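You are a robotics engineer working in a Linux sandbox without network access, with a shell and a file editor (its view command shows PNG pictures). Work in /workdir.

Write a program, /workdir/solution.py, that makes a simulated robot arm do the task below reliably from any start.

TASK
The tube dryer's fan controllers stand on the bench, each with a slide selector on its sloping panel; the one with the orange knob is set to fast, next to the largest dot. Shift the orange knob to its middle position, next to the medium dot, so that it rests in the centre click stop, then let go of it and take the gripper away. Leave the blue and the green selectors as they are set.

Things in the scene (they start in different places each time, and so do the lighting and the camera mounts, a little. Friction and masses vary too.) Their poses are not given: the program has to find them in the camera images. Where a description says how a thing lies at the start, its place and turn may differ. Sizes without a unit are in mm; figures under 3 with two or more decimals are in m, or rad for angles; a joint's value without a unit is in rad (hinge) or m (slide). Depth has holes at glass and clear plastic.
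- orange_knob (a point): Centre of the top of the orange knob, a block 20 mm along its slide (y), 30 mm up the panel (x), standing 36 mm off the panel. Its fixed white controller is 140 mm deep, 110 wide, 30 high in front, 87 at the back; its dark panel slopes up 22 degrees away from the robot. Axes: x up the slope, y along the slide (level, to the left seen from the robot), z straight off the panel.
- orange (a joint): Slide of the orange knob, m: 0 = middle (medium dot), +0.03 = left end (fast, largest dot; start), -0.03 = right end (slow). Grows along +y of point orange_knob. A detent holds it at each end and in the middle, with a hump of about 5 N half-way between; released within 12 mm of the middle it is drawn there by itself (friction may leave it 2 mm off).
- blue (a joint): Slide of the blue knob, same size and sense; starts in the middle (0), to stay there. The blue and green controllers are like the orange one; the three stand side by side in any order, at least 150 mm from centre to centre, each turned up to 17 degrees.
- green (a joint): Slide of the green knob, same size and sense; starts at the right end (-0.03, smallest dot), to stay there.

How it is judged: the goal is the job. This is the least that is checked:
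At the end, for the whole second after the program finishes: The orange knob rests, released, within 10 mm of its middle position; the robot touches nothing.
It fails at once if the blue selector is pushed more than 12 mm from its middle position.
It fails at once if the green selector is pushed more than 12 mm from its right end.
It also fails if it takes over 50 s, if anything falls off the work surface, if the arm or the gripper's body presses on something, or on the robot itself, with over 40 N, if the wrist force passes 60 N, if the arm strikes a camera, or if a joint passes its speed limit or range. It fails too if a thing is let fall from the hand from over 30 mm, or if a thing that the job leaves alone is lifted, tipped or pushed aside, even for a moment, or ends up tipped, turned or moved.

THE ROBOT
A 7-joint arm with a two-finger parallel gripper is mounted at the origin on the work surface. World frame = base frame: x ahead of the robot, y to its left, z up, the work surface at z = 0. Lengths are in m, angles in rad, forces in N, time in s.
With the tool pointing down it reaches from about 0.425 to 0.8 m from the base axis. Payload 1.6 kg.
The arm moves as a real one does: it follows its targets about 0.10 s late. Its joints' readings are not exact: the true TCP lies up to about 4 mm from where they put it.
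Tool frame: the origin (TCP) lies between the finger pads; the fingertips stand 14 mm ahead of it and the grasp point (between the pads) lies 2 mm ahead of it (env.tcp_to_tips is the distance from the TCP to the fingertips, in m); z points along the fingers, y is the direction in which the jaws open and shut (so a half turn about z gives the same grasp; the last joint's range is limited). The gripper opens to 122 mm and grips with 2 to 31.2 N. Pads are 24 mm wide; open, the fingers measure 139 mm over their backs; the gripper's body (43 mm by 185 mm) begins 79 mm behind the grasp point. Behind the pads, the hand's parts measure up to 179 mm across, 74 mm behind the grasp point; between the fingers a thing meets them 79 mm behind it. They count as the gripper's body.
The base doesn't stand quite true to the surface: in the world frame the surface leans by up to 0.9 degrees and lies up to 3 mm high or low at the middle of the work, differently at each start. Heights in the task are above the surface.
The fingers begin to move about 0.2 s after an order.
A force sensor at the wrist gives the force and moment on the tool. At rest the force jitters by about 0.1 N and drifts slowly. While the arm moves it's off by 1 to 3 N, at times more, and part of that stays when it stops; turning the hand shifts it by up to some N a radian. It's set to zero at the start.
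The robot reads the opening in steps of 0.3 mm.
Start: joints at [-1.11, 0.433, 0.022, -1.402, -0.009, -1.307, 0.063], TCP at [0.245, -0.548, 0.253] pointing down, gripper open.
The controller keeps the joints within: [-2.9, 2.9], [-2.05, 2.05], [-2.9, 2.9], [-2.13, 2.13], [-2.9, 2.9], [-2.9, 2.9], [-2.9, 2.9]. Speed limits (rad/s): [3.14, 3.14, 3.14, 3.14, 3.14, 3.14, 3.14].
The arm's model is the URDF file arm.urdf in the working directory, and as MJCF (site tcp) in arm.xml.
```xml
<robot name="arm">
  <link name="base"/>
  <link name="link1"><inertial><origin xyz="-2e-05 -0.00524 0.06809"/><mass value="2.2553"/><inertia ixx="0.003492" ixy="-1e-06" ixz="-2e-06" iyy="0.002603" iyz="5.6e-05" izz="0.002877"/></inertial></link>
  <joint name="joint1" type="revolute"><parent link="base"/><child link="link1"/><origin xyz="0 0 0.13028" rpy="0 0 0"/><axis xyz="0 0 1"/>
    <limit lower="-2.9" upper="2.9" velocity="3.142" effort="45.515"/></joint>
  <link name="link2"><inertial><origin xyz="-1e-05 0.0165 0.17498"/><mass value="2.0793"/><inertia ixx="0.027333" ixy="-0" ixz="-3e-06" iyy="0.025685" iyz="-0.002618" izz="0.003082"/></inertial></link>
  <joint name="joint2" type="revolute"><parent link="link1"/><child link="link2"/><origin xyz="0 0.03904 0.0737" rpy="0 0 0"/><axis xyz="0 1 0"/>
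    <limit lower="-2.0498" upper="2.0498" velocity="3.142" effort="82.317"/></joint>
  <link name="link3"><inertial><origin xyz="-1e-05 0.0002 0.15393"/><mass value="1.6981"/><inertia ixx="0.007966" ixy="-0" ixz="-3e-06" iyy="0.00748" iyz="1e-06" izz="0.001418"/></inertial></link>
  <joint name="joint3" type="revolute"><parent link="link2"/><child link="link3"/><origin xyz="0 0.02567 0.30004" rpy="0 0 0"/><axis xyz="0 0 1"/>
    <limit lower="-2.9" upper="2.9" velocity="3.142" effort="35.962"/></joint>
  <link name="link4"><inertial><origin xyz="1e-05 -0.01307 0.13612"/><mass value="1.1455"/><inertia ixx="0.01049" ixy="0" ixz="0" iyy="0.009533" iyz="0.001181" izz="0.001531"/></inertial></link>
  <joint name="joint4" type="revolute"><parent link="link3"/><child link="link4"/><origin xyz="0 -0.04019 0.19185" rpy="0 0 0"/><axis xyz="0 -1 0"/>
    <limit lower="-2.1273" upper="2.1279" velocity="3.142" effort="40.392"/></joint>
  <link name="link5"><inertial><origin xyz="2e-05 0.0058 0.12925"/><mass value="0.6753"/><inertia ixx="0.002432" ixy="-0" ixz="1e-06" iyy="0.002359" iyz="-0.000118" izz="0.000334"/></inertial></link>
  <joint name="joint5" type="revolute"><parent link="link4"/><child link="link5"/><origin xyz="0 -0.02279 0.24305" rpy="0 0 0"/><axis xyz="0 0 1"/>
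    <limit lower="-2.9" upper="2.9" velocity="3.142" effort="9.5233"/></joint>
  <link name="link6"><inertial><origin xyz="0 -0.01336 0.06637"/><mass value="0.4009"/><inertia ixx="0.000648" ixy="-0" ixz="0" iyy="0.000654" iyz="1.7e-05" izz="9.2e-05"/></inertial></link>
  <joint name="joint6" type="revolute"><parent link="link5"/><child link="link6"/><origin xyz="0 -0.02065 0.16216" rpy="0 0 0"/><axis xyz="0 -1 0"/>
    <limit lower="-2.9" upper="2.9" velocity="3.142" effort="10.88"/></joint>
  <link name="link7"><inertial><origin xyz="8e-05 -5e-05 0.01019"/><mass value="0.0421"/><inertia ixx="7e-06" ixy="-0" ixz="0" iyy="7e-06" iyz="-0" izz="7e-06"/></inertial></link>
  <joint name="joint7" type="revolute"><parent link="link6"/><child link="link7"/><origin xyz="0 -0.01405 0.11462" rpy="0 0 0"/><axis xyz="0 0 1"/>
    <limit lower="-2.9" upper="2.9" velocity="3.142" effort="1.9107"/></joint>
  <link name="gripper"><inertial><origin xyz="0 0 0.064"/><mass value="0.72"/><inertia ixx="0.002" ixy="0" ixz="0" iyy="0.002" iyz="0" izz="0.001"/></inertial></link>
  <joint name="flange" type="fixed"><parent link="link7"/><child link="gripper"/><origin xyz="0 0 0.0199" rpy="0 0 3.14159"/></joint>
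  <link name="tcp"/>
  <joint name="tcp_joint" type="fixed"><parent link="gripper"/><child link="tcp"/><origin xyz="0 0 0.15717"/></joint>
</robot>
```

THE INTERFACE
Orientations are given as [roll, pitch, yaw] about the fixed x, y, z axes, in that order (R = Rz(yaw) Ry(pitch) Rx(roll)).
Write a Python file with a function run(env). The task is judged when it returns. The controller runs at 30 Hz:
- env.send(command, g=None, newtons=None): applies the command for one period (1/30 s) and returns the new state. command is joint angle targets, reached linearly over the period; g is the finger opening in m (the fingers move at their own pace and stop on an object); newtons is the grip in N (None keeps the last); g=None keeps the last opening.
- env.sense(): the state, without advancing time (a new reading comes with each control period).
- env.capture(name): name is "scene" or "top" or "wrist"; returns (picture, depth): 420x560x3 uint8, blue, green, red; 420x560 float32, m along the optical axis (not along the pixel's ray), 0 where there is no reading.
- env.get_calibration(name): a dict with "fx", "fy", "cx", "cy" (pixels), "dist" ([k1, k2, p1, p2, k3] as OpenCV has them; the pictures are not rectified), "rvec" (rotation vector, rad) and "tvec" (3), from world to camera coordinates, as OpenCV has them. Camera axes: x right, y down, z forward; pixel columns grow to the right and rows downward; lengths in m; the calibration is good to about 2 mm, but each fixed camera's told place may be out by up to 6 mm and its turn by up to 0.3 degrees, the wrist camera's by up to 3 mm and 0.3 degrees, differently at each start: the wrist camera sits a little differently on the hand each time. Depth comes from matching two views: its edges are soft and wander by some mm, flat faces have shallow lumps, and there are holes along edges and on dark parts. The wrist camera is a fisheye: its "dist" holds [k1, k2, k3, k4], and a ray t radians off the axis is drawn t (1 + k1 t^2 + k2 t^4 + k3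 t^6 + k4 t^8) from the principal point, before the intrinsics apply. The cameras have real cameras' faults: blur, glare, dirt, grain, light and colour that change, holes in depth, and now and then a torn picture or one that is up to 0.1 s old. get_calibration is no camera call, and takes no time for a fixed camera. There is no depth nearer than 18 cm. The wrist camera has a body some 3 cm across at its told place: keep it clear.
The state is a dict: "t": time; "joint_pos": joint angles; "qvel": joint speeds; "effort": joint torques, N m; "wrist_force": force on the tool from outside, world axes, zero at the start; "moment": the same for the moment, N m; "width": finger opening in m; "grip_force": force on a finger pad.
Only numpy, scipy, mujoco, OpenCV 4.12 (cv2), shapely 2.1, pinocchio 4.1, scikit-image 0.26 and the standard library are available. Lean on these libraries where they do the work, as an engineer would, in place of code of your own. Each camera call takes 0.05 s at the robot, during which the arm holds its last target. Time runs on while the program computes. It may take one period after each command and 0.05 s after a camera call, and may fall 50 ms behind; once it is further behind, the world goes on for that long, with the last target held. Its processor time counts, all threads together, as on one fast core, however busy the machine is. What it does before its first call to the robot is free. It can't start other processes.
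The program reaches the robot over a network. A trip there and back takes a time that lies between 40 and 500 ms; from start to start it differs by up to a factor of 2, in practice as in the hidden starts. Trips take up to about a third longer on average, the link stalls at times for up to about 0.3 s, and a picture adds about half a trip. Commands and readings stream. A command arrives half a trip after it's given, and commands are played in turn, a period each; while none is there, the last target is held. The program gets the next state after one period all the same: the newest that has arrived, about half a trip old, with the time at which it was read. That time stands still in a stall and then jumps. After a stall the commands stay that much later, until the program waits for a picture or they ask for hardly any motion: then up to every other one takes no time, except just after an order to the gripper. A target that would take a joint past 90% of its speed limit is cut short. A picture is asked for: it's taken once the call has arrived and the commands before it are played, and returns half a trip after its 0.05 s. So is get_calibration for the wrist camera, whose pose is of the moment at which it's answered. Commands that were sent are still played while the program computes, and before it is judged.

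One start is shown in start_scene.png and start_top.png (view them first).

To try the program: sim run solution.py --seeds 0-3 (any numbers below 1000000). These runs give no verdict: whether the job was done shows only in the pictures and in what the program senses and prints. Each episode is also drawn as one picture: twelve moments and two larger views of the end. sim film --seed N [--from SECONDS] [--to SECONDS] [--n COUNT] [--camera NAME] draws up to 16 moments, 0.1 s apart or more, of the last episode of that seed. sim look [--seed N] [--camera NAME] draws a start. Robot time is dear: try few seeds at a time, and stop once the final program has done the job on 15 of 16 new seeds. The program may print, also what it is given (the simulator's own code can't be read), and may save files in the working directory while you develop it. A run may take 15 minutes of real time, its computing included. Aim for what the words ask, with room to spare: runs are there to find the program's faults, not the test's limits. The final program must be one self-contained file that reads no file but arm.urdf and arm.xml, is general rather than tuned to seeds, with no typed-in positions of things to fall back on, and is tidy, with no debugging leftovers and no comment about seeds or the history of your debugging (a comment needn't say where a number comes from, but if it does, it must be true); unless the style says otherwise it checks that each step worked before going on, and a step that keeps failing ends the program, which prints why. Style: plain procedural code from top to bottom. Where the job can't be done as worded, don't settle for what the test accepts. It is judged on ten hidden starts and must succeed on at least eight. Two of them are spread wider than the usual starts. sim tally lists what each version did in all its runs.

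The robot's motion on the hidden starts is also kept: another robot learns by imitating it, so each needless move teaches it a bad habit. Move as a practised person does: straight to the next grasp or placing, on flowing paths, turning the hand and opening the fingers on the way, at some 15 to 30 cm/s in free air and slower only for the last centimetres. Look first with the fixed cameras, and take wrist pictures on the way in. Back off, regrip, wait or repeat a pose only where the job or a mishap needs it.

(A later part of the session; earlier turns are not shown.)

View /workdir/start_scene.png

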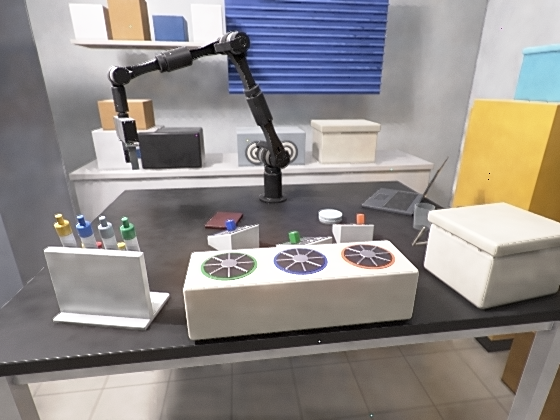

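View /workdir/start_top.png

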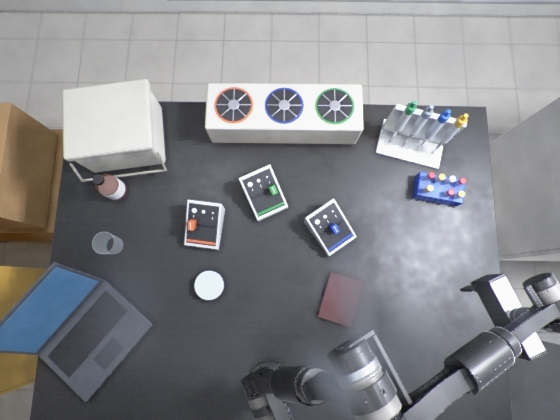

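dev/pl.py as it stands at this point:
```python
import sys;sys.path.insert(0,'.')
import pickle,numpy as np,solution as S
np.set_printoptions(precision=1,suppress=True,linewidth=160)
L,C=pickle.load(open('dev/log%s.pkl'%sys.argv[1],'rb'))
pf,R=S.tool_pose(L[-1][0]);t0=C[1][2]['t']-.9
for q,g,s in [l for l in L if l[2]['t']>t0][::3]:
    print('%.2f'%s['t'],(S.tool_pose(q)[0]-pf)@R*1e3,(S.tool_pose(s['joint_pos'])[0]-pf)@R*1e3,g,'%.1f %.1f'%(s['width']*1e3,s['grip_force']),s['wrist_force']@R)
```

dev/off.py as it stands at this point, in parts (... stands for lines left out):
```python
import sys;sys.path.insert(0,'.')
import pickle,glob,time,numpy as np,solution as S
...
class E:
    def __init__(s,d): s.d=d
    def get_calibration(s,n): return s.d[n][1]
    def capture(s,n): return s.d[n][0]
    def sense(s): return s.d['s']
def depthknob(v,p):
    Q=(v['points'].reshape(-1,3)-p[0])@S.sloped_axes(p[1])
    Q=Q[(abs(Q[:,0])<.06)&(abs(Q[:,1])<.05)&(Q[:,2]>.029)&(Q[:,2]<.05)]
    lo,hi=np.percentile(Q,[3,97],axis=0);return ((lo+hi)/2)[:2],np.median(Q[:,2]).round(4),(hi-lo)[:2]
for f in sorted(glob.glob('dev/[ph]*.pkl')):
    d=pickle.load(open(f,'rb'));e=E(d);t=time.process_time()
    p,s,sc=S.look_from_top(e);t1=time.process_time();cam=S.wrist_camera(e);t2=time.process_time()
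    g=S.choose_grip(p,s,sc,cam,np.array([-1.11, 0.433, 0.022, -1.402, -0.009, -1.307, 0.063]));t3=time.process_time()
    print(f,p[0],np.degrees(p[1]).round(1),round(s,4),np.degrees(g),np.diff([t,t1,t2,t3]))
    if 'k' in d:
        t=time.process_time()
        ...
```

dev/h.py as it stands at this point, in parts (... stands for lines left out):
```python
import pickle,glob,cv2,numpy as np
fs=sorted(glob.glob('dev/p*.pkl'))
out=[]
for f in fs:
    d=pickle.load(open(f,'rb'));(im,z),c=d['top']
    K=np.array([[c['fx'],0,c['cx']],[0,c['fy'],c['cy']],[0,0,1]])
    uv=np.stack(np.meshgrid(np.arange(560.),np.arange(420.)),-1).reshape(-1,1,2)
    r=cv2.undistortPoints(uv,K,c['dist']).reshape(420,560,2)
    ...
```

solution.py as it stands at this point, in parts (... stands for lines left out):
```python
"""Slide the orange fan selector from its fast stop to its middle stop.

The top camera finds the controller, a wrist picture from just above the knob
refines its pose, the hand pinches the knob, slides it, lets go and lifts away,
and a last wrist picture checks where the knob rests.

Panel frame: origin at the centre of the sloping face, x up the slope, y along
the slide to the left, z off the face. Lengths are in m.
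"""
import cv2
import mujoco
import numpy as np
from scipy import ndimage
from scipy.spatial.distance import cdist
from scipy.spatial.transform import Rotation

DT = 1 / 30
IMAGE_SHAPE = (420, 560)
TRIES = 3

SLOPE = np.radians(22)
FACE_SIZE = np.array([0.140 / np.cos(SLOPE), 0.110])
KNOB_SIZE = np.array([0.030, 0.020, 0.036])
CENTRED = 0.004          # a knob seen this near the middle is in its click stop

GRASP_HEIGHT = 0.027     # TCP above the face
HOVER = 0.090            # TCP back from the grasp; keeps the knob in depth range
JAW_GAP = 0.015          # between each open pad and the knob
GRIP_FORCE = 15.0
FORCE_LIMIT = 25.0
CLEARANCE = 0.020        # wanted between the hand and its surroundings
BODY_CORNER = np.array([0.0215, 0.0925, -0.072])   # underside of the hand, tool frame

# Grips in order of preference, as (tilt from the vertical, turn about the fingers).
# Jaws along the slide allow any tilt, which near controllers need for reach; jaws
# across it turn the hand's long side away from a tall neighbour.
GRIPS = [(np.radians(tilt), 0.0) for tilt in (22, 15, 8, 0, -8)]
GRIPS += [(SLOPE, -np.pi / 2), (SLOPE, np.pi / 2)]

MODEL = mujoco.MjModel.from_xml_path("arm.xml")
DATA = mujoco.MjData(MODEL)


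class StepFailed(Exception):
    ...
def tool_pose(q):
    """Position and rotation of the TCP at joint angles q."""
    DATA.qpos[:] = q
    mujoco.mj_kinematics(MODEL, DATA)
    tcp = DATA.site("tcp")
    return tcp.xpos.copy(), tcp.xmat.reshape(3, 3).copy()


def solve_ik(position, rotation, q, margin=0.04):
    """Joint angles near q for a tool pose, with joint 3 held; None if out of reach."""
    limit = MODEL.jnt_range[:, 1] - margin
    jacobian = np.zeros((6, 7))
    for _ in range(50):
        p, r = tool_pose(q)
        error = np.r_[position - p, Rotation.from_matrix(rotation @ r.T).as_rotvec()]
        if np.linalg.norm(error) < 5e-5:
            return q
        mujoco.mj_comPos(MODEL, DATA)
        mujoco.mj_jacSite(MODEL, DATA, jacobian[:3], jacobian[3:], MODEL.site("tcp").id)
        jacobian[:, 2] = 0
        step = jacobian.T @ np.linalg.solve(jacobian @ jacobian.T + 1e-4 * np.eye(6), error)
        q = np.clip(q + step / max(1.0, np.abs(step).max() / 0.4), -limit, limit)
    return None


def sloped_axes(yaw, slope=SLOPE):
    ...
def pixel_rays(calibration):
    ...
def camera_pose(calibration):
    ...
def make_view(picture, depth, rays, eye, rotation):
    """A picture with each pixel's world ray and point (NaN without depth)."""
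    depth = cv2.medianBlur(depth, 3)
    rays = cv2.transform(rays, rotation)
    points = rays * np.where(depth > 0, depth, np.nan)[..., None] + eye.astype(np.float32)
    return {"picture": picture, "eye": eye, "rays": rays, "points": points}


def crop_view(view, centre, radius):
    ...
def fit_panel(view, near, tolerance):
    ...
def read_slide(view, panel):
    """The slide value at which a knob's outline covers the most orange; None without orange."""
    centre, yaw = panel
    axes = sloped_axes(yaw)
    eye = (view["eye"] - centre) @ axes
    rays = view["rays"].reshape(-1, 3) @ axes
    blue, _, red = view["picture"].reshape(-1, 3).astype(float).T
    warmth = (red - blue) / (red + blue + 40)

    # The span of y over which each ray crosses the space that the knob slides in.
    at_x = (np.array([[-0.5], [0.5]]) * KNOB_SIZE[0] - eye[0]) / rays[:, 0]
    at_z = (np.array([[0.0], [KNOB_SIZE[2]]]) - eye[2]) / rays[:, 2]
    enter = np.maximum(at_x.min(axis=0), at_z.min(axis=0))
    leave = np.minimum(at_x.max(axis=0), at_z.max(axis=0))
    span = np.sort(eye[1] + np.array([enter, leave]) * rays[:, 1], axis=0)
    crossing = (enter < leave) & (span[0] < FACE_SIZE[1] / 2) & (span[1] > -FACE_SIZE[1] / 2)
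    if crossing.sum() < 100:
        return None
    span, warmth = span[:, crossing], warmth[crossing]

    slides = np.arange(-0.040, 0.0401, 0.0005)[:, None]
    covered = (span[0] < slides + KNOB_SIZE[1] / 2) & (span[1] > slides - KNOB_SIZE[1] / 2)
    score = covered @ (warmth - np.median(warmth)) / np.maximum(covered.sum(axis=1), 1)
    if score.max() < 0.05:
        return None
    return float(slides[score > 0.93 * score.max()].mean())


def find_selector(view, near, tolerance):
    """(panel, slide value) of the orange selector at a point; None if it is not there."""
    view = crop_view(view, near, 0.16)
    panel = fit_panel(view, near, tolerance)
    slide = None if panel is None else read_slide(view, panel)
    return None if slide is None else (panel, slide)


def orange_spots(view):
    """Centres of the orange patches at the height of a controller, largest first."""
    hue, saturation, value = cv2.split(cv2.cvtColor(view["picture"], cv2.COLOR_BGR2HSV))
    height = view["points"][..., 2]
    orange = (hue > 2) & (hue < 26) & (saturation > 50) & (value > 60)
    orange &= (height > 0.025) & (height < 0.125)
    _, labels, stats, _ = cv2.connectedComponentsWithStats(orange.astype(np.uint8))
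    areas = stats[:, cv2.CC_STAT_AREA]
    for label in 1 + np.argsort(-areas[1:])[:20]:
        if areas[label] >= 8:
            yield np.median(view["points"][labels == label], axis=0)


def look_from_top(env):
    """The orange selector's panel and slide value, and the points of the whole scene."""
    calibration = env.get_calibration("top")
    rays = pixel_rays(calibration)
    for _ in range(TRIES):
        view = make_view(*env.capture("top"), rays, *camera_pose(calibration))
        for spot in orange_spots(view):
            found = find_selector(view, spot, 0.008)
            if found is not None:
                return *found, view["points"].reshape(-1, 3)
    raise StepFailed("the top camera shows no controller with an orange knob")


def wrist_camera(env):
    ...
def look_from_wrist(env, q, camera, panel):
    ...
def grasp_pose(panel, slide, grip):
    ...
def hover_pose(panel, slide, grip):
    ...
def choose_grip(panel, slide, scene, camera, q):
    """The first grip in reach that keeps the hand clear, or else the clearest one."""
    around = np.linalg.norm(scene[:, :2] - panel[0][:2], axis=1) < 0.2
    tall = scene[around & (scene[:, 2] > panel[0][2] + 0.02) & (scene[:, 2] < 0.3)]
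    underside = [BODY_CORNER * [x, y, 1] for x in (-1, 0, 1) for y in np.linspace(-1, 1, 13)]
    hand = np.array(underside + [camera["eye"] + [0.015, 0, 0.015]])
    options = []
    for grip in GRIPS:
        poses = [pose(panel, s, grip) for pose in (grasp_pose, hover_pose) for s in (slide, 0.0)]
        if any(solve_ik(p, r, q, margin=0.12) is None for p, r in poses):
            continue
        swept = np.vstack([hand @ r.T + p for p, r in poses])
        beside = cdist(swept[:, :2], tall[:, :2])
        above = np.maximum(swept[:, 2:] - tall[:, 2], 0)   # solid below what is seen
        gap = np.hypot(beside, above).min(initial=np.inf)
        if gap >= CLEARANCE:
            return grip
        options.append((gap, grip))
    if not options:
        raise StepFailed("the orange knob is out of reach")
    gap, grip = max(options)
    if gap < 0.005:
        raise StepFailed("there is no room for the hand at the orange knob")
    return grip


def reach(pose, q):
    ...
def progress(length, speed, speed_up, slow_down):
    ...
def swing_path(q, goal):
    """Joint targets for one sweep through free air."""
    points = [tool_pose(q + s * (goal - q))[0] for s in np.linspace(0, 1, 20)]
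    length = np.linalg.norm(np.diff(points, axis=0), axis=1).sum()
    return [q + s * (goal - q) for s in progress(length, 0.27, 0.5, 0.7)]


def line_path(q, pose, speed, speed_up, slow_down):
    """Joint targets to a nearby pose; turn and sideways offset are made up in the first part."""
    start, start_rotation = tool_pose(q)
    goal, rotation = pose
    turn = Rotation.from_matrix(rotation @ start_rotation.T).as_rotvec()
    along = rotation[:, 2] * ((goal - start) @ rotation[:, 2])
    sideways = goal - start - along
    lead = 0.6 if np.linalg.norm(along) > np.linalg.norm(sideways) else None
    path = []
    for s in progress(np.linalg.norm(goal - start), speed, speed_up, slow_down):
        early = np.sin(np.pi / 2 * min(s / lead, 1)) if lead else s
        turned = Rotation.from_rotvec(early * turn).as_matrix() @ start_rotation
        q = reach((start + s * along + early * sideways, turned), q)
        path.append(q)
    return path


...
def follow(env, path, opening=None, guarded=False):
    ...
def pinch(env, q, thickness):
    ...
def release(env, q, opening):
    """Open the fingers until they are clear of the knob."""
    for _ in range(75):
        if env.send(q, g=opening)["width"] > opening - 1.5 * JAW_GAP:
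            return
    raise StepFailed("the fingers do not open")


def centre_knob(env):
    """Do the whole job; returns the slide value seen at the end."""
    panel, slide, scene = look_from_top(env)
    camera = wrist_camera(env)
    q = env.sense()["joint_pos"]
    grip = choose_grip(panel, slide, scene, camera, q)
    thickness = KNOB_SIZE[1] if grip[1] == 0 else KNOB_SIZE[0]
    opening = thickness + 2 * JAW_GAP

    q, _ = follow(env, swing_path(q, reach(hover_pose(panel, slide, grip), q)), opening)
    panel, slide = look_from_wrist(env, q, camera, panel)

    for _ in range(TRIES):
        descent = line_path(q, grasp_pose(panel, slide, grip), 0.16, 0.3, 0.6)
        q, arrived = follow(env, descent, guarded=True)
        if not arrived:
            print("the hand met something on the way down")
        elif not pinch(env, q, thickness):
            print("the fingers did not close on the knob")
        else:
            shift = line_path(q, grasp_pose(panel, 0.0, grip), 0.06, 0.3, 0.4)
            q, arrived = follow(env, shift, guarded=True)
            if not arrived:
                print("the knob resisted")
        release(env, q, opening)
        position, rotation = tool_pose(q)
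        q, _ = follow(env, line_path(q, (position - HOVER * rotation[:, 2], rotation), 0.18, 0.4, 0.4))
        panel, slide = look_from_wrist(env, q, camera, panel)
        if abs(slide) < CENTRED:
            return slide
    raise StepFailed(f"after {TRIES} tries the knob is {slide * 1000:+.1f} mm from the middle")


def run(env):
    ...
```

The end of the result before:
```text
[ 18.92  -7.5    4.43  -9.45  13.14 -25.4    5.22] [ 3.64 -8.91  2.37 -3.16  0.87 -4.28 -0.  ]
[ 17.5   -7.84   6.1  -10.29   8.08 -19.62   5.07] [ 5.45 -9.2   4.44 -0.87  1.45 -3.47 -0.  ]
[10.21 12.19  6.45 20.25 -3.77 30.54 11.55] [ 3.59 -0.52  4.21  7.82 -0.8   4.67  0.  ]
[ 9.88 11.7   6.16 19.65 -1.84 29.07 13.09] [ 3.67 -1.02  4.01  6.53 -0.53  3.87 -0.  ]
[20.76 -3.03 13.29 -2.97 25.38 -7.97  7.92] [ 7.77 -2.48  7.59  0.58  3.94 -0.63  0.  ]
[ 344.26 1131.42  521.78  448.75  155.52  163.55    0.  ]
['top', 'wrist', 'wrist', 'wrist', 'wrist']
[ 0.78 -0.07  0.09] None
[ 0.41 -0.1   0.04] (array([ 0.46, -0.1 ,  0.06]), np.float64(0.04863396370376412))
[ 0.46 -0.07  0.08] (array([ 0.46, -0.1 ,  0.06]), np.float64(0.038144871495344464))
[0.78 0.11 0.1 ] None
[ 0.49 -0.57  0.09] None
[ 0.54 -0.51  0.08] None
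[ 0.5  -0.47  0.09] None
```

```bash
cd /workdir; python - <<'E'
s=open('solution.py').read()
def rep(a,b):
    global s
    assert s.count(a)==1,a
    s=s.replace(a,b)
rep('''refines its pose, the hand pinches the knob, slides it, lets go and lifts away,
and a last wrist picture checks where the knob rests.
''','''refines its pose, the hand pinches the knob, slides it, lets go and lifts away,
and a last wrist picture checks where the knob rests. The slide is heavily
damped and the arm is springy, so the knob is moved by a steady, limited push
that eases off as the joint readings show it arriving.
''')
rep("CENTRED = 0.004 ","CENTRED = 0.005 ")
rep('''GRIP_FORCE = 15.0
FORCE_LIMIT = 25.0
''','''GRIP_FORCE = 22.0
PUSH_FORCE = 18.0        # most that is asked for along the slide
BUMP_FORCE = 15.0        # change of wrist force that stops the way down
JAM_FORCE = 35.0         # change of wrist force that stops the push
JOINT_STIFFNESS = np.array([350, 900, 450, 450, 120, 150, 20])   # N m/rad, roughly
''')
rep('''def solve_ik(''','''def tool_jacobian(q):
    """The TCP's 6 x 7 Jacobian (linear rows first) at joint angles q."""
    tool_pose(q)
    mujoco.mj_comPos(MODEL, DATA)
    jacobian = np.zeros((6, 7))
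    mujoco.mj_jacSite(MODEL, DATA, jacobian[:3], jacobian[3:], MODEL.site("tcp").id)
    return jacobian


def solve_ik(''')
rep('''margin
    jacobian = np.zeros((6, 7))
''','''margin
''')
rep('''        mujoco.mj_comPos(MODEL, DATA)
        mujoco.mj_jacSite(MODEL, DATA, jacobian[:3], jacobian[3:], MODEL.site("tcp").id)
        jacobian[:, 2]''','''        jacobian = tool_jacobian(q)
        jacobian[:, 2]''')
a=s.index("def line_path");b=s.index("def centre_knob")
s=s[:a]+'''def finger_path(q, pose, speed, speed_up, slow_down):
    """Joint targets along the fingers to a pose; turn and sideways offset are made up early."""
    start, start_rotation = tool_pose(q)
    goal, rotation = pose
    turn = Rotation.from_matrix(rotation @ start_rotation.T).as_rotvec()
    along = rotation[:, 2] * ((goal - start) @ rotation[:, 2])
    sideways = goal - start - along
    path = []
    for s in progress(np.linalg.norm(goal - start), speed, speed_up, slow_down):
        early = np.sin(np.pi / 2 * min(s / 0.6, 1))
        turned = Rotation.from_rotvec(early * turn).as_matrix() @ start_rotation
        q = reach((start + s * along + early * sideways, turned), q)
        path.append(q)
    return path


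# ---------------------------------------------------------------- acting

def follow(env, path, opening=None):
    """Play joint targets in free air; returns the last one."""
    for q in path:
        env.send(q, g=opening)
    return path[-1]


def take_knob(env, q, pose, thickness):
    """Go down and pinch the knob; returns the last target and whether the knob is held."""
    path = finger_path(q, pose, 0.16, 0.3, 0.6)
    at_rest = env.sense()["wrist_force"]
    for i, q in enumerate(path + [path[-1]] * 75):
        closing = i >= len(path) - 4   # the fingers start late, so they are ordered early
        state = env.send(q, g=0.0 if closing else None, newtons=GRIP_FORCE)
        push_back = (at_rest - state["wrist_force"]) @ pose[1][:, 2]
        if push_back > BUMP_FORCE:
            print("the hand met something on the way down")
            return q, False
        if state["width"] < thickness - 0.005:
            break
        if state["grip_force"] > 0.7 * GRIP_FORCE and state["width"] < thickness + 0.004:
            return q, True
    print("the fingers did not close on the knob")
    return q, False


def push_to_middle(env, q, panel, slide):
    """Push the held knob to the middle; returns the last target and the same without the push."""
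    left = sloped_axes(panel[1])[:, 1]
    side = np.sign(slide)
    start, rotation = tool_pose(q)
    state = env.sense()
    at_rest = state["wrist_force"]
    held_at = tool_pose(state["joint_pos"])[0]
    wind_up = tool_jacobian(q)[:3].T @ (-side * left) / JOINT_STIFFNESS   # rad per N of push
    travel = push = 0.0
    for _ in range(round(9 / DT)):
        moved = -side * left @ (tool_pose(state["joint_pos"])[0] - held_at)
        to_go = abs(slide) - moved
        if to_go < 0.002:
            break
        if np.linalg.norm(state["wrist_force"] - at_rest) > JAM_FORCE:
            print("the knob jammed")
            break
        travel += np.clip(moved - travel, 0, 0.02 * DT)
        push += np.clip(min(PUSH_FORCE, 2 + 1100 * to_go) - push, -40 * DT, 40 * DT)
        q = reach((start - side * left * travel, rotation), q)
        state = env.send(q + push * wind_up)
    else:
        print("the knob did not reach the middle in time")
    return q + push * wind_up, q


def release(env, pushing, q, opening):
    """Ease off from the target `pushing` to q and open the fingers clear of the knob."""
    follow(env, np.linspace(pushing, q, 7)[1:], opening)
    for _ in range(75):
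        if env.send(q)["width"] > opening - 1.5 * JAW_GAP:
            return
    raise StepFailed("the fingers do not open")


'''+s[b:]
a=s.index("    q, _ = follow(env, swing_path");b=s.index("        panel, slide = look_from_wrist(env, q, camera, panel)\n        if abs")
s=s[:a]+'''    q = follow(env, swing_path(q, reach(hover_pose(panel, slide, grip), q)), opening)
    panel, slide = look_from_wrist(env, q, camera, panel)

    for _ in range(TRIES):
        q, held = take_knob(env, q, grasp_pose(panel, slide, grip), thickness)
        pushing, q = push_to_middle(env, q, panel, slide) if held else (q, q)
        release(env, pushing, q, opening)
        position, rotation = tool_pose(q)
        q = follow(env, finger_path(q, (position - HOVER * rotation[:, 2], rotation), 0.18, 0.4, 0.4))
'''+s[b:]
open('solution.py','w').write(s)
E
sed -i 's/\[::3\]/[::5]/' dev/pl.py
cat solution.py dev/wrap.py > dev/t.py; sim run dev/t.py --seeds 1-3;python dev/pl.py 15832;python dev/pl.py 37699; python dev/pl.py 6378
```

```text
seed 1: ran (14.05 s)
  peaks (forces smoothed over 0.04 s; joint_speed as a share of its limit): {'wrist_N': 13.02, 'joint_speed': 0.19}
  printed:
      sel 0.008 (array([ 0.5646, -0.0842,  0.0545]), np.float64(22.9), 0.0288)
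      grip [22.  0.]
      sel 0.004 (array([ 0.5715, -0.0947,  0.0593]), np.float64(21.5), 0.0298)
      sel 0.004 (array([ 0.5721, -0.0951,  0.0599]), np.float64(20.9), -0.0005)
    done: the orange knob rests -0.5 mm from the middle
    log 15832
seed 2: ran (16.71 s, 0.07 s of it while the program computed)
  peaks (forces smoothed over 0.04 s; joint_speed as a share of its limit): {'wrist_N': 20.0, 'joint_speed': 0.26}
  printed:
      sel 0.008 (array([0.5985, 0.3176, 0.0642]), np.float64(-15.8), 0.029)
      grip [ 22. -90.]
      sel 0.004 (array([0.5976, 0.3175, 0.0606]), np.float64(-17.6), 0.0285)
      sel 0.004 (array([0.5973, 0.3179, 0.0615]), np.float64(-17.0), 0.001)
    done: the orange knob rests +1.0 mm from the middle
    log 37699
seed 3: ran (12.73 s, 0.06 s of it while the program computed)
  peaks (forces smoothed over 0.04 s; joint_speed as a share of its limit): {'wrist_N': 17.4, 'joint_speed': 0.19}
  printed:
      sel 0.008 None
      sel 0.008 (array([ 0.4646, -0.0965,  0.0585]), np.float64(2.8), 0.0298)
      grip [-8.  0.]
      sel 0.004 (array([ 0.4682, -0.0926,  0.0564]), np.float64(1.0), 0.0288)
      sel 0.004 (array([ 0.4694, -0.0926,  0.0573]), np.float64(1.3), 0.0003)
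    done: the orange knob rests +0.3 mm from the middle
    log 6378
seed 1 drawn, picture: /workdir/pics/film_18_1.png
seed 2 drawn, picture: /workdir/pics/film_18_2.png
seed 3 drawn, picture: /workdir/pics/film_18_3.png
3 run
3.64 [ -4.9 -37.9   3.2] [-14.5  -2.4  -8.6] 0.05 49.9 0.0 [ 1.4 -2.5  2.3]
3.77 [ -4.9 -37.9   3.2] [ -8.5 -22.7  -2.8] None 49.9 0.0 [ 1.6 -4.3  0.5]
4.61 [ -4.4 -37.    6.3] [ -4.5 -38.5   3.1] None 49.9 0.0 [ 0.9 -3.8 -0.2]
4.77 [ -1.7 -31.2  27. ] [ -4.5 -38.5   3.1] None 49.9 0.0 [ 1.  -4.  -0.2]
4.97 [ -0.  -27.7  53.4] [ -4.5 -38.4   3.1] None 49.9 0.0 [ 0.8 -3.7 -0.5]
5.15 [ -0.  -27.7  75.5] [ -3.8 -37.8   3.2] None 49.9 0.0 [ 1.1 -3.9 -1.4]
5.33 [ -0.  -27.7  87.4] [ -4.1 -32.   20.4] None 49.9 0.0 [ 0.6 -3.6 -1.9]
5.44 [  0.  -27.7  90. ] [ -4.9 -28.   39.3] 0.0 49.9 0.0 [ 1.4 -3.3  0.1]
5.57 [  0.  -27.7  90. ] [ -5.2 -24.9  58.2] 0.0 49.9 0.0 [ 3.6 -3.3 -0.3]
5.69 [  0.  -27.7  90. ] [ -5.1 -23.4  74. ] 0.0 49.9 0.0 [ 0.5 -3.2  0.2]
5.97 [  0.  -27.7  90. ] [ -0.9 -26.9  89.3] 0.0 49.9 0.0 [ 0.4 -3.9 -0.6]
6.16 [  0.  -27.7  90. ] [  0.1 -27.8  89.8] 0.0 34.9 0.0 [ 1.2 -3.7 -0.3]
6.29 [ -0.1 -23.   88.8] [  0.2 -26.6  89.7] None 19.9 22.0 [ 1.4 -2.7 -0.7]
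6.46 [ -0.4 -11.   85.8] [  0.2 -26.7  89.7] None 19.9 22.0 [ 0.8 -3.1 -0.4]
6.65 [-1.   0.9 82.7] [  0.2 -26.8  89.7] None 19.9 22.0 [ 0.9 -2.5  0.6]
6.82 [-1.2  4.4 81.7] [  0.2 -26.7  89.7] None 19.9 22.0 [ 0.5 -5.2  1.3]
6.99 [-1.2  4.6 81.7] [  0.2 -26.3  89.7] None 19.9 21.9 [  0.9 -11.5  -0.2]
7.14 [-1.3  5.9 81.7] [  0.1 -25.   89.7] None 19.9 21.9 [  1.5 -16.4   0.3]
7.30 [-1.4  7.2 81.6] [  0.1 -23.6  89.7] None 19.9 22.0 [  0.4 -15.6   2.2]
7.47 [-1.4  8.5 81.6] [  0.1 -22.4  89.7] None 19.9 22.0 [  0.6 -14.6   3.2]
7.60 [-1.5  9.3 81.6] [  0.1 -21.6  89.7] None 19.9 22.0 [  0.3 -15.4   2.6]
7.81 [-1.6 10.6 81.6] [  0.1 -20.3  89.7] None 19.9 22.0 [  0.6 -15.6   2. ]
7.97 [-1.6 11.8 81.5] [  0.1 -19.2  89.7] None 19.9 22.0 [  0.7 -15.7   1.7]
8.15 [-1.7 13.  81.5] [  0.1 -18.   89.7] None 19.9 22.0 [  0.7 -15.6   1.8]
8.32 [-1.8 14.1 81.5] [  0.1 -16.8  89.7] None 19.9 22.0 [  0.3 -15.9   1.7]
8.46 [-1.9 15.2 81.5] [  0.1 -15.7  89.7] None 19.9 22.0 [  0.5 -15.8   2.2]
8.65 [-2.  16.8 81.4] [  0.1 -14.1  89.7] None 19.9 22.0 [  0.5 -15.6   2.2]
8.78 [-2.  18.  81.4] [  0.1 -12.9  89.7] None 19.9 22.0 [  0.8 -15.1   3. ]
8.95 [-2.2 19.7 81.4] [  0.1 -11.2  89.7] None 19.9 22.0 [  0.4 -14.4   3.5]
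9.12 [-2.  18.  82.4] [ 0.1 -9.1 89.7] None 19.9 22.0 [  0.7 -13.6   3.9]
9.31 [-1.7 15.7 83.7] [ 0.1 -6.7 89.7] None 19.9 22.0 [  1.3 -13.2   5.2]
9.48 [-1.4 13.4 85. ] [ 0.1 -4.3 89.6] None 19.9 22.0 [  1.2 -12.2   6. ]
9.62 [-1.1 11.6 85.9] [ 0.1 -2.5 89.7] None 19.9 22.0 [  1.2 -10.2   5.5]
9.80 [-0.9  9.8 86.9] [ 0.1 -0.8 89.7] None 19.9 22.0 [ 0.9 -8.5  4.6]
9.97 [-0.7  8.4 87.6] [ 0.1  0.6 89.7] None 19.9 22.0 [ 0.5 -8.9  6.5]
10.12 [-0.5  6.4 88.3] [ 0.1  1.5 89.7] 0.05 19.9 22.0 [ 1.  -8.1  6.5]
10.28 [ 0.  0. 90.] [ 0.1  2.4 89.7] 0.05 19.9 22.0 [ 1.4 -7.6  6.7]
10.47 [ 0.  0. 90.] [ 0.1  3.2 89.7] None 19.9 21.9 [ 1.5 -7.8  6.9]
10.62 [ 0.  0. 90.] [ 0.1  3.7 89.7] None 19.9 21.9 [ 1.8 -7.4  7.1]
10.82 [ 0.  0. 90.] [ 0.7  7.6 87.4] None 27.9 0.0 [ 0.8 -4.7 -1.5]
10.96 [-0.  -0.  86.1] [-1.3 11.8 86.7] None 47.8 0.0 [ 2.5 -3.2 -1.3]
11.15 [ 0.  -0.  65.7] [ 0.1  7.2 87.6] None 49.9 0.0 [ 1.  -3.6  0. ]
11.31 [ 0. -0. 36.] [ 0.6  3.9 88.8] None 49.9 0.0 [ 1.2 -4.  -0.4]
11.45 [-0.  -0.   9.9] [-0.   1.3 89.3] None 49.9 0.0 [ 1.2 -3.  -0.3]
11.64 [-0.  -0.   0.2] [-0.6 -2.  76.4] None 49.9 0.0 [ 0.7 -2.6 -0.3]
11.75 [0. 0. 0.] [ 0.3 -3.  57.9] None 49.9 0.0 [ 1.4 -2.8 -0.8]
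5.04 [20.5  6.7 -1.7] [-34.7  61.2   5.6] 0.06 60.0 0.0 [ 1.9 -5.4 -1.2]
5.20 [25.7  1.5 -3.3] [-28.3  53.4   6.5] 0.06 60.0 0.0 [-2.4 -0.5  1.9]
5.38 [25.9  1.3 -3.4] [13.7 16.6 -4.6] None 60.0 0.0 [ 3.5 -5.  -0. ]
5.96 [25.9  1.3 -3.4] [25.5  1.7 -3.4] None 60.0 0.0 [ 0.8 -1.9 -0.7]
6.14 [26.   1.   5.9] [25.9  1.3 -3.4] None 60.0 0.0 [ 0.9 -1.8 -0.6]
6.32 [26.3  0.2 31.2] [25.9  1.3 -3.3] None 60.0 0.0 [ 0.7 -1.5 -0.6]
6.45 [26.4 -0.  57.6] [27.3  0.6  1.2] None 60.0 0.0 [ 0.9 -0.8 -1.5]
6.60 [26.4 -0.  78.3] [27.8 -1.1 21.2] None 60.0 0.0 [-0.8 -1.9  0. ]
6.81 [26.4 -0.  88.4] [26.9 -1.  55. ] None 60.0 0.0 [ 2.3  0.6 -0.7]
6.97 [26.4  0.  90. ] [25.2  0.5 74.3] 0.0 60.0 0.0 [-0.2 -2.1 -0.4]
7.15 [26.4  0.  90. ] [25.1  0.9 87.2] 0.0 60.0 0.0 [ 1.2 -0.7 -0.3]
7.29 [26.4  0.  90. ] [25.3  1.2 90.1] 0.0 60.0 0.0 [ 0.5 -1.9 -0.8]
7.47 [26.4  0.  90. ] [26.1  0.7 89.9] 0.0 43.3 0.0 [ 0.9 -1.9 -0.5]
7.61 [21.   1.5 91.6] [26.4 -0.7 89.8] None 30.0 22.0 [ 0.1 -2.3 -1.2]
7.76 [ 7.3  5.2 95.6] [26.5 -0.7 89.8] None 30.0 22.0 [ 0.2 -2.8 -0.7]
7.97 [-6.4  8.6 99.3] [26.5 -0.7 89.8] None 30.0 22.0 [ 1.  -1.5 -1. ]
8.15 [-10.7   9.6 100.4] [26.1 -0.6 89.9] None 30.0 22.0 [ 8.6 -3.3 -5.3]
8.30 [-11.5   9.6 100.4] [25.4 -0.6 89.9] None 30.0 22.0 [12.3 -4.  -6.6]
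8.47 [-12.5   9.5 100.3] [24.2 -0.5 90. ] None 30.0 22.0 [15.4 -3.9 -7.5]
8.62 [-13.5   9.5 100.3] [23.2 -0.5 90. ] None 30.0 22.0 [14.1 -4.5 -8.7]
8.81 [-14.4   9.4 100.3] [22.3 -0.5 90.1] None 30.0 22.0 [ 12.6  -4.3 -11.4]
8.97 [-15.2   9.4 100.3] [21.6 -0.5 90.1] None 30.0 22.0 [ 12.2  -5.1 -13.5]
9.13 [-15.9   9.4 100.3] [21.  -0.5 90.2] None 30.0 22.0 [ 11.8  -4.9 -15.8]
9.24 [-16.3   9.4 100.3] [20.6 -0.5 90.2] None 30.0 22.0 [ 12.3  -4.8 -15.4]
9.45 [-17.1   9.3 100.3] [19.8 -0.5 90.2] None 30.0 22.0 [ 12.3  -4.8 -15.6]
9.61 [-17.6   9.3 100.3] [19.3 -0.5 90.2] None 30.0 22.0 [ 12.1  -4.8 -15.8]
9.81 [-18.2   9.3 100.2] [18.6 -0.5 90.2] None 30.0 22.0 [ 12.4  -4.9 -15.5]
9.96 [-18.8   9.2 100.2] [18.  -0.5 90.2] None 30.0 22.0 [ 11.9  -4.9 -15.8]
10.14 [-19.5   9.2 100.2] [17.3 -0.5 90.2] None 30.0 22.0 [ 12.2  -4.9 -15.5]
10.31 [-20.1   9.2 100.2] [16.7 -0.5 90.2] None 30.0 22.0 [ 12.3  -4.7 -15.3]
10.47 [-20.8   9.2 100.2] [16.  -0.5 90.2] None 30.0 22.0 [ 12.4  -5.1 -15.2]
10.65 [-21.6   9.1 100.2] [15.2 -0.4 90.3] None 30.0 22.0 [ 12.5  -4.8 -15.3]
10.81 [-22.4   9.1 100.2] [14.4 -0.4 90.3] None 30.0 22.0 [ 12.6  -4.8 -15.6]
10.92 [-23.    9.1 100.2] [13.8 -0.4 90.3] None 30.0 22.0 [ 12.2  -4.7 -16.1]
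11.11 [-24.1   9.  100.1] [12.7 -0.4 90.3] None 30.0 22.0 [ 12.2  -5.1 -16.3]
11.31 [-23.6   8.6  99.7] [11.4 -0.4 90.3] None 30.0 22.0 [ 12.   -4.9 -16.7]
11.48 [-21.9   7.9  98.9] [10.1 -0.4 90.4] None 30.0 22.0 [ 12.4  -5.2 -16.4]
11.63 [-20.4   7.2  98.2] [ 8.9 -0.3 90.4] None 30.0 22.0 [ 12.   -5.5 -15.8]
11.75 [-19.2   6.7  97.6] [ 8.  -0.4 90.4] None 30.0 22.0 [ 11.3  -4.4 -16.1]
11.95 [-17.1   5.8  96.6] [ 6.3 -0.4 90.4] None 30.0 22.0 [ 10.3  -3.4 -16.9]
12.11 [-15.2   5.   95.7] [ 5.1 -0.4 90.4] None 30.0 22.0 [  9.7  -3.4 -16.3]
12.31 [-14.2   4.5  95.2] [ 3.5 -0.4 90.5] None 30.0 22.0 [  8.   -2.9 -15.8]
12.47 [-12.1   3.6  94.2] [ 2.5 -0.4 90.5] None 30.0 22.0 [  6.4  -3.  -15.9]
12.57 [-11.2   3.2  93.7] [ 1.9 -0.4 90.5] None 30.0 22.0 [  5.9  -2.9 -15.7]
12.82 [-9.9  2.7 93.1] [ 0.7 -0.4 90.5] None 30.0 22.0 [  4.2  -2.8 -15.5]
12.98 [-9.1  2.3 92.7] [ 0.1 -0.4 90.5] None 30.0 22.0 [  3.   -2.8 -15.2]
13.14 [-5.8  1.4 91.7] [-0.3 -0.3 90.5] 0.06 30.0 22.0 [  2.6  -2.6 -14.9]
13.26 [ 0.  0. 90.] [-0.6 -0.4 90.5] None 30.0 22.0 [  2.4  -2.6 -14.8]
13.44 [ 0.  0. 90.] [-1.  -0.4 90.5] None 30.0 22.0 [  1.9  -2.6 -14.3]
13.63 [ 0.  0. 90.] [-1.1 -0.6 93. ] None 33.2 0.0 [ 1.6 -1.8  0.3]
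13.80 [-0.  -0.  87.9] [-6.9  2.8 95.7] None 57.6 0.0 [ 0.6 -2.5  1.4]
13.95 [-0.  -0.  71.1] [-4.5  0.  94.2] None 60.0 0.0 [ 1.3 -0.9  0.1]
14.14 [ 0.  0. 42.] [-1.7 -2.8 92.4] None 60.0 0.0 [ 0.6 -0.8 -0.8]
14.30 [-0. -0. 14.] [-4.4 -0.6 83.9] None 60.0 0.0 [ 2.  -1.7  0.7]
14.47 [-0.  -0.   0.8] [-4.   2.2 55.9] None 60.0 0.0 [ 0.1 -1.7 -0.6]
14.64 [0. 0. 0.] [ 1.8 -2.  23.1] None 60.0 0.0 [ 1.8 -2.2 -1.7]
3.14 [ -4.5 -20.9  -2. ] [  1.5  36.5 -14.1] 0.05 49.9 0.0 [-2.2 -0.5  0.3]
3.29 [ -4.8 -23.8  -1.5] [ 1.   4.6 -9.3] 0.05 49.9 0.0 [-1.   0.   1.4]
3.45 [ -4.8 -23.8  -1.5] [ -0.6 -15.6  -5.9] None 49.9 0.0 [-1.5 -0.6  0.6]
4.16 [ -4.7 -23.9  -0.1] [ -4.7 -24.2  -1.7] None 49.9 0.0 [-1.1 -0.2  0.6]
4.34 [ -2.4 -25.2  17.2] [ -4.8 -24.1  -1.7] None 49.9 0.0 [-1.3 -0.3  0.5]
4.49 [ -0.2 -26.5  43.8] [ -4.8 -24.1  -1.7] None 49.9 0.0 [-1.3 -0.3  0.3]
4.67 [ -0.  -26.6  68.4] [ -4.1 -24.1   0.4] None 49.9 0.0 [-1.2 -0.4 -0.2]
4.81 [ -0.  -26.6  84.4] [ -2.1 -24.7  16.7] None 49.9 0.0 [-1.2 -0.8  1.8]
4.97 [  0.  -26.6  89.7] [ -0.3 -25.4  43.2] 0.0 49.9 0.0 [-1.8 -0.5  1. ]
5.12 [  0.  -26.6  90. ] [ -0.1 -25.9  65.2] 0.0 49.9 0.0 [-0.3  0.6  0.8]
5.34 [  0.  -26.6  90. ] [ -0.1 -26.1  85. ] 0.0 49.9 0.0 [-1.2  0.1  0.6]
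5.51 [  0.  -26.6  90. ] [  0.1 -26.1  89.1] 0.0 49.9 0.0 [-0.9  0.3  0.8]
5.66 [  0.  -26.6  90. ] [  0.1 -26.3  89.6] 0.0 34.9 0.0 [-0.9  0.1  0.5]
5.84 [ -0.4 -22.5  89.7] [  0.2 -26.6  89.7] None 19.9 22.0 [-0.9  0.3 -0.1]
6.00 [ -1.4 -12.2  89. ] [  0.2 -26.6  89.7] None 19.9 22.0 [-1.1  0.2 -0.4]
6.17 [-2.6 -2.  88.2] [  0.2 -26.6  89.7] None 19.9 22.0 [-0.9 -0.5 -0.9]
6.34 [-3.   1.3 88. ] [  0.1 -26.3  89.7] None 19.9 22.0 [-1. -8. -1.]
6.51 [-3.1  2.2 88. ] [  0.2 -25.2  89.7] None 19.9 22.1 [ -1.2 -14.6  -1.5]
6.67 [-3.1  3.5 88. ] [  0.2 -23.7  89.7] None 19.9 22.1 [ -1.1 -17.9  -0.9]
6.81 [-3.2  4.9 88. ] [  0.2 -22.5  89.7] None 19.9 22.1 [ -1.1 -16.6  -0.5]
6.97 [-3.3  6.3 88. ] [  0.2 -21.1  89.7] None 19.9 22.1 [ -0.8 -16.1  -0.1]
7.15 [-3.4  7.7 88. ] [  0.2 -19.7  89.8] None 19.9 22.1 [ -0.1 -16.2  -1. ]
7.30 [-3.4  8.9 88. ] [  0.2 -18.5  89.8] None 19.9 22.1 [ -0.  -16.2  -1.5]
7.49 [-3.5 10.5 88.1] [  0.2 -16.9  89.8] None 19.9 22.1 [  0.4 -16.1  -1.9]
7.58 [-3.6 11.3 88.1] [  0.2 -16.   89.8] None 19.9 22.1 [  0.8 -15.6  -1.7]
7.80 [-3.7 13.3 88.1] [  0.2 -14.   89.8] None 19.9 22.2 [  0.9 -14.7  -2.2]
8.00 [-3.8 15.2 88.1] [  0.2 -11.9  89.8] None 19.9 22.2 [  1.1 -15.2  -1.6]
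8.17 [-3.3 13.8 88.4] [ 0.2 -9.8 89.8] None 19.9 22.2 [  1.5 -14.6  -1.2]
8.28 [-2.9 12.5 88.6] [ 0.2 -8.3 89.8] None 19.9 22.2 [  1.2 -15.1  -1.3]
8.51 [-2.5 11.3 88.8] [ 0.3 -4.9 89.8] None 19.9 22.2 [  2.  -12.7  -0.9]
8.64 [-1.8  9.2 89.1] [ 0.3 -3.2 89.8] None 19.9 22.2 [  1.7 -11.6  -0.8]
8.82 [-1.4  7.9 89.4] [ 0.3 -1.3 89.8] None 19.9 22.2 [ 1.9 -9.2 -0.8]
8.98 [-1.   6.9 89.5] [ 0.4  0.  89.8] None 19.9 22.1 [ 2.2 -6.9 -1.7]
9.18 [-0.3  2.2 89.8] [ 0.4  1.1 89.8] 0.05 19.9 22.1 [ 1.4 -5.9 -2.4]
9.33 [ 0.  0. 90.] [ 0.4  1.8 89.8] None 19.9 22.0 [ 1.  -4.9 -2.4]
9.48 [ 0.  0. 90.] [ 0.4  2.2 89.8] None 19.9 22.0 [ 1.2 -3.1 -2.3]
9.64 [ 0.  0. 90.] [-4.4  3.2 91.1] None 29.3 0.0 [-2.7 -0.7  1.1]
9.78 [-0.  -0.  86.1] [-3.1  4.6 91.4] None 48.2 0.0 [-1.5 -0.3  1.4]
9.95 [-0.  -0.  65.7] [-2.2  3.7 91.1] None 49.9 0.0 [-1.1  0.1 -0.1]
10.14 [-0. -0. 36.] [-1.3  2.  90.4] None 49.9 0.0 [-1.2 -0.2  0.8]
10.30 [-0.  -0.   9.9] [-1.6  0.5 81.1] None 49.9 0.0 [-1.9  0.9  0.6]
10.49 [-0.  -0.   0.2] [-0.4  0.2 48.8] None 49.9 0.0 [-3.  -0.   0.2]
10.64 [0. 0. 0.] [ 0.3  0.2 23.3] None 49.9 0.0 [-1.6  0.4  1.2]
```

```bash
cd /workdir; sed -i 's|round(9 / DT)|round(11 / DT)|' solution.py; cat > dev/grid.py <<'E'
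import sys;sys.path.insert(0,'.')
import pickle,glob,numpy as np,cv2,solution as S
q0=np.array([-1.11, 0.433, 0.022, -1.402, -0.009, -1.307, 0.063]);cam={'eye':np.array([.075,.009,-.136])}
for r in(.40,.43,.46,.5,.6,.7,.78,.84):
    out=[];zm=1;vm=0
    for a in(-40,0,40):
        for yaw in(-45,0,45):
            p=(np.array([r*np.cos(np.radians(a)),r*np.sin(np.radians(a)),.0585]),np.radians(yaw))
            try:
                g=S.choose_grip(p,.03,np.zeros((1,3)),cam,q0);out.append('%d/%d'%tuple(np.degrees(g).round()))
                P=S.swing_path(q0,S.reach(S.hover_pose(p,.03,g),q0));T=np.array([S.tool_pose(q)[0] for q in P])
                zm=min(zm,T[:,2].min());vm=max(vm,np.linalg.norm(np.diff(T,axis=0),axis=1).max()*30)
            except S.StepFailed: out.append('X')
    print(r,out,round(zm,3),round(vm,2))
rng=np.random.default_rng(0)
def spoil(im,z,k):
    im=im.astype(float)*rng.uniform(.45,1.7)*rng.uniform(.85,1.15,3)+rng.uniform(0,40)+rng.normal(0,5,im.shape)
    z=z+(z>0)*rng.normal(0,k,z.shape).astype('f4')
    for _ in range(25): cv2.circle(z,(int(rng.uniform(150,420)),int(rng.uniform(120,300))),int(rng.uniform(2,8)),0,-1)
    return cv2.GaussianBlur(np.clip(im,0,255).astype('u1'),(0,0),.8),z
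class E:
    def __init__(s,d,sp): s.d=d;s.sp=sp
    def get_calibration(s,n): return s.d[n][1]
    def capture(s,n): return spoil(*s.d[n][0],.002) if s.sp else s.d[n][0]
S.TRIES=1
for f in sorted(glob.glob('dev/[ph]*.pkl')):
    d=pickle.load(open(f,'rb'));p0,s0,_=S.look_from_top(E(d,0));er=[];bad=0
    for i in range(25):
        try: p,s,_=S.look_from_top(E(d,1));er.append([np.linalg.norm(p[0]-p0[0])*1e3,np.degrees(p[1]-p0[1]),(s-s0)*1e3])
        except S.StepFailed: bad+=1
    print(f,'top miss',bad,np.abs(er).max(0).round(1))
    if 'k' in d:
        c=d['wrist'][1];R=S.pixel_rays(c);F=lambda x:S.find_selector(S.make_view(*x,R,*S.camera_pose(c)),p0[0],.004)
        pw,sw=F(d['wrist'][0]);rs=[F(spoil(*d['wrist'][0],.0007)) for i in range(25)]
        print('   wrist miss',sum(r is None for r in rs),np.abs([[np.linalg.norm(r[0][0]-pw[0])*1e3,np.degrees(r[0][1]-pw[1]),(r[1]-sw)*1e3] for r in rs if r]).max(0).round(1))
E
OMP_NUM_THREADS=1 python dev/grid.py
```

```text
0.4 ['X', 'X', 'X', 'X', 'X', 'X', 'X', 'X', 'X'] 1 0
0.43 ['-8/0', 'X', 'X', 'X', '-8/0', 'X', 'X', 'X', 'X'] 0.173 0.3
0.46 ['-8/0', '-8/0', 'X', '-8/0', '-8/0', 'X', '0/0', '-8/0', '-8/0'] 0.173 0.3
0.5 ['0/0', '0/0', '22/0', '0/0', '0/0', '0/0', '22/0', '0/0', '0/0'] 0.167 0.29
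0.6 ['22/0', '22/0', '22/0', '22/0', '22/0', '22/0', '22/0', '22/0', '22/0'] 0.167 0.3
0.7 ['22/0', '22/0', '22/0', '22/0', '22/0', '22/0', '22/0', '22/0', '22/0'] 0.167 0.3
0.78 ['22/0', '22/0', '22/0', '22/0', '22/0', '22/0', '22/0', '22/0', '22/0'] 0.167 0.3
0.84 ['22/0', '22/0', '22/0', '22/0', '22/0', '22/0', 'X', '22/0', '22/0'] 0.167 0.31
dev/h15832.pkl top miss 16 [1.2 0.8 1. ]
   wrist miss 0 [0.6 0.3 0.3]
dev/h37699.pkl top miss 0 [1.5 1.6 8. ]
   wrist miss 0 [0.4 0.4 1. ]
dev/h6378.pkl top miss 2 [2.1 3.1 2.3]
   wrist miss 0 [0.3 0.7 0.7]
dev/h7495.pkl top miss 1 [ 2.3  4.1 11. ]
   wrist miss 3 [0.4 0.3 2.5]
dev/p15832.pkl top miss 8 [1.6 2.  1.6]
dev/p37699.pkl top miss 0 [1.5 2.7 7.8]
dev/p39511.pkl top miss 10 [1.1 1.7 2.3]
dev/p49690.pkl top miss 3 [ 1.3  1.7 14.8]
dev/p6378.pkl top miss 1 [2.6 4.7 2.3]
dev/p7495.pkl top miss 4 [0.9 1.2 6. ]
```

```bash
cd /workdir; python - <<'E'
s=open('solution.py').read()
def rep(a,b):
    global s
    assert s.count(a)==1,a
    s=s.replace(a,b)
rep("(22, 15, 8, 0, -8)","(22, 15, 8, 0, -8, -15)")
rep("margin=0.04","margin=0.025")
rep('''    for grip in GRIPS:
''','''    for margin, grip in itertools.product((0.12, 0.06), GRIPS):   # margin to the joint limits
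''')
rep("q, margin=0.12)","q, margin)")
rep("import cv2\n","import itertools\n\nimport cv2\n")
rep('''    """A picture with each pixel's world ray and point (NaN without depth)."""
''','''    """Each pixel's world ray, world point (NaN without depth) and warmth (red over blue)."""
    blue, _, red = cv2.split(picture.astype(np.float32))
    warmth = (red - blue) / (red + blue + 40)
''')
rep('{"picture": picture, "eye"','{"warmth": warmth, "eye"')
rep('''    blue, _, red = view["picture"].reshape(-1, 3).astype(float).T
    warmth = (red - blue) / (red + blue + 40)
''','')
rep("warmth[crossing]",'view["warmth"].ravel()[crossing]')
a=s.index("def orange_spots");b=s.index("def look_from_top")
s=s[:a]+'''def warm_spots(view):
    """Centres of the red to yellow patches at the height of a controller, strongest first."""
    height = view["points"][..., 2]
    level = (height > 0.025) & (height < 0.125)
    warmth = cv2.blur(view["warmth"], (3, 3))
    warmth -= np.median(warmth[level])
    labels, _ = ndimage.label(level & (warmth > 0.045))
    strength = np.bincount(labels.ravel(), weights=warmth.ravel())[1:]
    for label in 1 + np.argsort(-strength)[:25]:
        yield np.median(view["points"][labels == label], axis=0)


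'''+s[b:]
rep("in orange_spots(","in warm_spots(")
open('solution.py','w').write(s)
E
OMP_NUM_THREADS=1 python dev/grid.py;OMP_NUM_THREADS=1 python dev/off.py | grep -v wrist
cat > dev/sc.py <<'E'
import sys;sys.path.insert(0,'.')
import pickle,glob,numpy as np,cv2
src=open('solution.py').read().replace("    if score.max() < 0.05:","    print(round(score.max(),3),centre.round(2),end='; ')\n    if score.max() < 0.05:")
exec(src)
for f in sorted(glob.glob('dev/p*.pkl')):
    d=pickle.load(open(f,'rb'));c=d['top'][1];v=make_view(*d['top'][0],pixel_rays(c),*camera_pose(c));seen=[]
    for x in np.arange(.45,.75,.04):
        for y in np.arange(-.45,.46,.04):
            n=np.array([x,y,.07])
            if any(np.linalg.norm(n-s)<.1 for s in seen): continue
            w=crop_view(v,n,.16);p=fit_panel(w,n,.008)
            if p: seen.append(p[0]);read_slide(w,p)
    print()
E
python dev/sc.py
```

```text
0.4 ['-15/0', 'X', 'X', '-15/0', '-15/0', 'X', 'X', '-15/0', '-15/0'] 0.17 0.31
0.43 ['-8/0', '-15/0', 'X', '-15/0', '-8/0', '-15/0', '-8/0', '-15/0', '-15/0'] 0.17 0.31
0.46 ['-8/0', '-8/0', '22/0', '-8/0', '-8/0', '-15/0', '0/0', '-8/0', '-8/0'] 0.167 0.3
0.5 ['0/0', '0/0', '22/0', '0/0', '0/0', '0/0', '22/0', '0/0', '0/0'] 0.167 0.29
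0.6 ['22/0', '22/0', '22/0', '22/0', '22/0', '22/0', '22/0', '22/0', '22/0'] 0.167 0.3
0.7 ['22/0', '22/0', '22/0', '22/0', '22/0', '22/0', '22/0', '22/0', '22/0'] 0.167 0.3
0.78 ['22/0', '22/0', '22/0', '22/0', '22/0', '22/0', '22/0', '22/0', '22/0'] 0.167 0.3
0.84 ['22/0', '22/0', '22/0', '22/0', '22/0', '22/0', 'X', '22/0', '22/0'] 0.167 0.31
dev/h15832.pkl top miss 5 [1.3 1.2 5. ]
   wrist miss 0 [0.6 0.3 0.3]
dev/h37699.pkl top miss 0 [1.5 1.6 8.3]
   wrist miss 0 [0.4 0.4 1. ]
dev/h6378.pkl top miss 0 [2.7 2.1 2.8]
   wrist miss 0 [0.3 0.7 0.7]
dev/h7495.pkl top miss 1 [ 2.8  4.1 12.8]
   wrist miss 3 [0.4 0.3 2.5]
dev/p15832.pkl top miss 4 [1.6 2.  1.6]
dev/p37699.pkl top miss 0 [1.4 2.2 8. ]
dev/p39511.pkl top miss 7 [1.2 2.1 2.7]
dev/p49690.pkl top miss 3 [ 1.3  1.4 14.8]
dev/p6378.pkl top miss 0 [2.8 3.6 2. ]
dev/p7495.pkl top miss 0 [0.9 1.2 6. ]
dev/h15832.pkl [ 0.5649 -0.0855  0.0544] 22.0 0.03 [22.  0.] [0.0404 0.0137 0.0116]
dev/h37699.pkl [0.5982 0.319  0.0641] -17.4 0.0295 [ 22. -90.] [0.0377 0.013  0.048 ]
dev/h6378.pkl [ 0.4645 -0.0954  0.0583] 1.2 0.0285 [-8.  0.] [0.0395 0.0131 0.024 ]
dev/h7495.pkl [ 0.4846 -0.1814  0.0624] -34.4 0.0295 [8. 0.] [0.0307 0.014  0.0169]
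dev/p15832.pkl [ 0.5646 -0.0842  0.0545] 22.9 0.0288 [22.  0.] [0.0364 0.0131 0.0101]
dev/p37699.pkl [0.5986 0.3175 0.0642] -16.3 0.0293 [ 22. -90.] [0.0355 0.0134 0.0469]
dev/p39511.pkl [ 0.5637 -0.3048  0.0524] 2.4 0.0283 [22.  0.] [0.0318 0.0134 0.0103]
dev/p49690.pkl [0.6668 0.1499 0.0555] -6.6 0.0283 [22.  0.] [0.0347 0.0132 0.0149]
dev/p6378.pkl [ 0.4628 -0.0968  0.0577] 1.6 0.03 [-8.  0.] [0.0391 0.0128 0.0234]
dev/p7495.pkl [ 0.4853 -0.1801  0.062 ] -35.5 0.028 [8. 0.] [0.031  0.0132 0.0171]
0.01 [0.53 0.27 0.06]; 0.16 [ 0.56 -0.08  0.05]; 0.159 [ 0.56 -0.08  0.05]; 0.016 [ 0.63 -0.22  0.05]; 0.002 [0.53 0.26 0.06]; 0.163 [ 0.56 -0.08  0.05]; 0.156 [ 0.57 -0.08  0.06]; 0.014 [0.53 0.27 0.06]; 0.015 [ 0.63 -0.22  0.06]; 0.017 [ 0.63 -0.22  0.05]; 
0.011 [ 0.51 -0.31  0.06]; 0.017 [0.45 0.07 0.06]; 0.011 [ 0.51 -0.31  0.06]; 0.011 [ 0.51 -0.31  0.06]; 0.013 [ 0.52 -0.31  0.06]; 0.017 [0.45 0.07 0.06]; 0.014 [0.45 0.07 0.06]; 0.228 [0.6  0.32 0.06]; 0.231 [0.6  0.32 0.06]; 0.012 [ 0.51 -0.31  0.06]; 0.231 [0.6  0.32 0.06]; 0.234 [0.6  0.32 0.07]; 
0.012 [ 0.46 -0.08  0.06]; 0.022 [ 0.46 -0.07  0.05]; 0.203 [ 0.56 -0.31  0.05]; 0.023 [ 0.46 -0.07  0.06]; 0.016 [0.56 0.4  0.06]; 0.21 [ 0.56 -0.31  0.05]; 0.203 [ 0.56 -0.3   0.05]; 0.018 [ 0.47 -0.08  0.06]; 0.018 [ 0.46 -0.07  0.06]; 0.181 [ 0.56 -0.3   0.05]; 0.017 [0.56 0.4  0.06]; 0.204 [ 0.57 -0.31  0.05]; 0.195 [ 0.57 -0.3   0.05]; 
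0.004 [ 0.53 -0.02  0.06]; 0.004 [ 0.54 -0.02  0.06]; 0.004 [ 0.6  -0.18  0.06]; 0.148 [0.66 0.15 0.05]; 0.004 [ 0.61 -0.18  0.06]; 0.004 [ 0.61 -0.18  0.06]; 0.004 [ 0.61 -0.17  0.06]; 0.184 [0.67 0.15 0.06]; 0.185 [0.67 0.15 0.06]; 
0.281 [ 0.46 -0.1   0.06]; 0.007 [0.4  0.15 0.06]; 0.016 [ 0.59 -0.33  0.06]; 0.007 [0.4  0.15 0.06]; 0.281 [ 0.46 -0.1   0.06]; 0.284 [ 0.47 -0.09  0.06]; 0.016 [ 0.59 -0.33  0.06]; 0.015 [ 0.6  -0.33  0.06]; 0.014 [ 0.6  -0.33  0.06]; 
0.204 [ 0.48 -0.18  0.06]; 0.007 [0.51 0.03 0.06]; 0.203 [ 0.49 -0.18  0.06]; 0.203 [ 0.49 -0.18  0.06]; 0.008 [0.51 0.03 0.06]; 0.006 [0.64 0.31 0.06]; 0.008 [0.51 0.03 0.06]; 0.006 [0.65 0.3  0.07]; 0.007 [0.51 0.03 0.06]; 0.001 [0.65 0.3  0.07]; 0.001 [0.65 0.3  0.07]; 0.015 [0.65 0.31 0.07];
```

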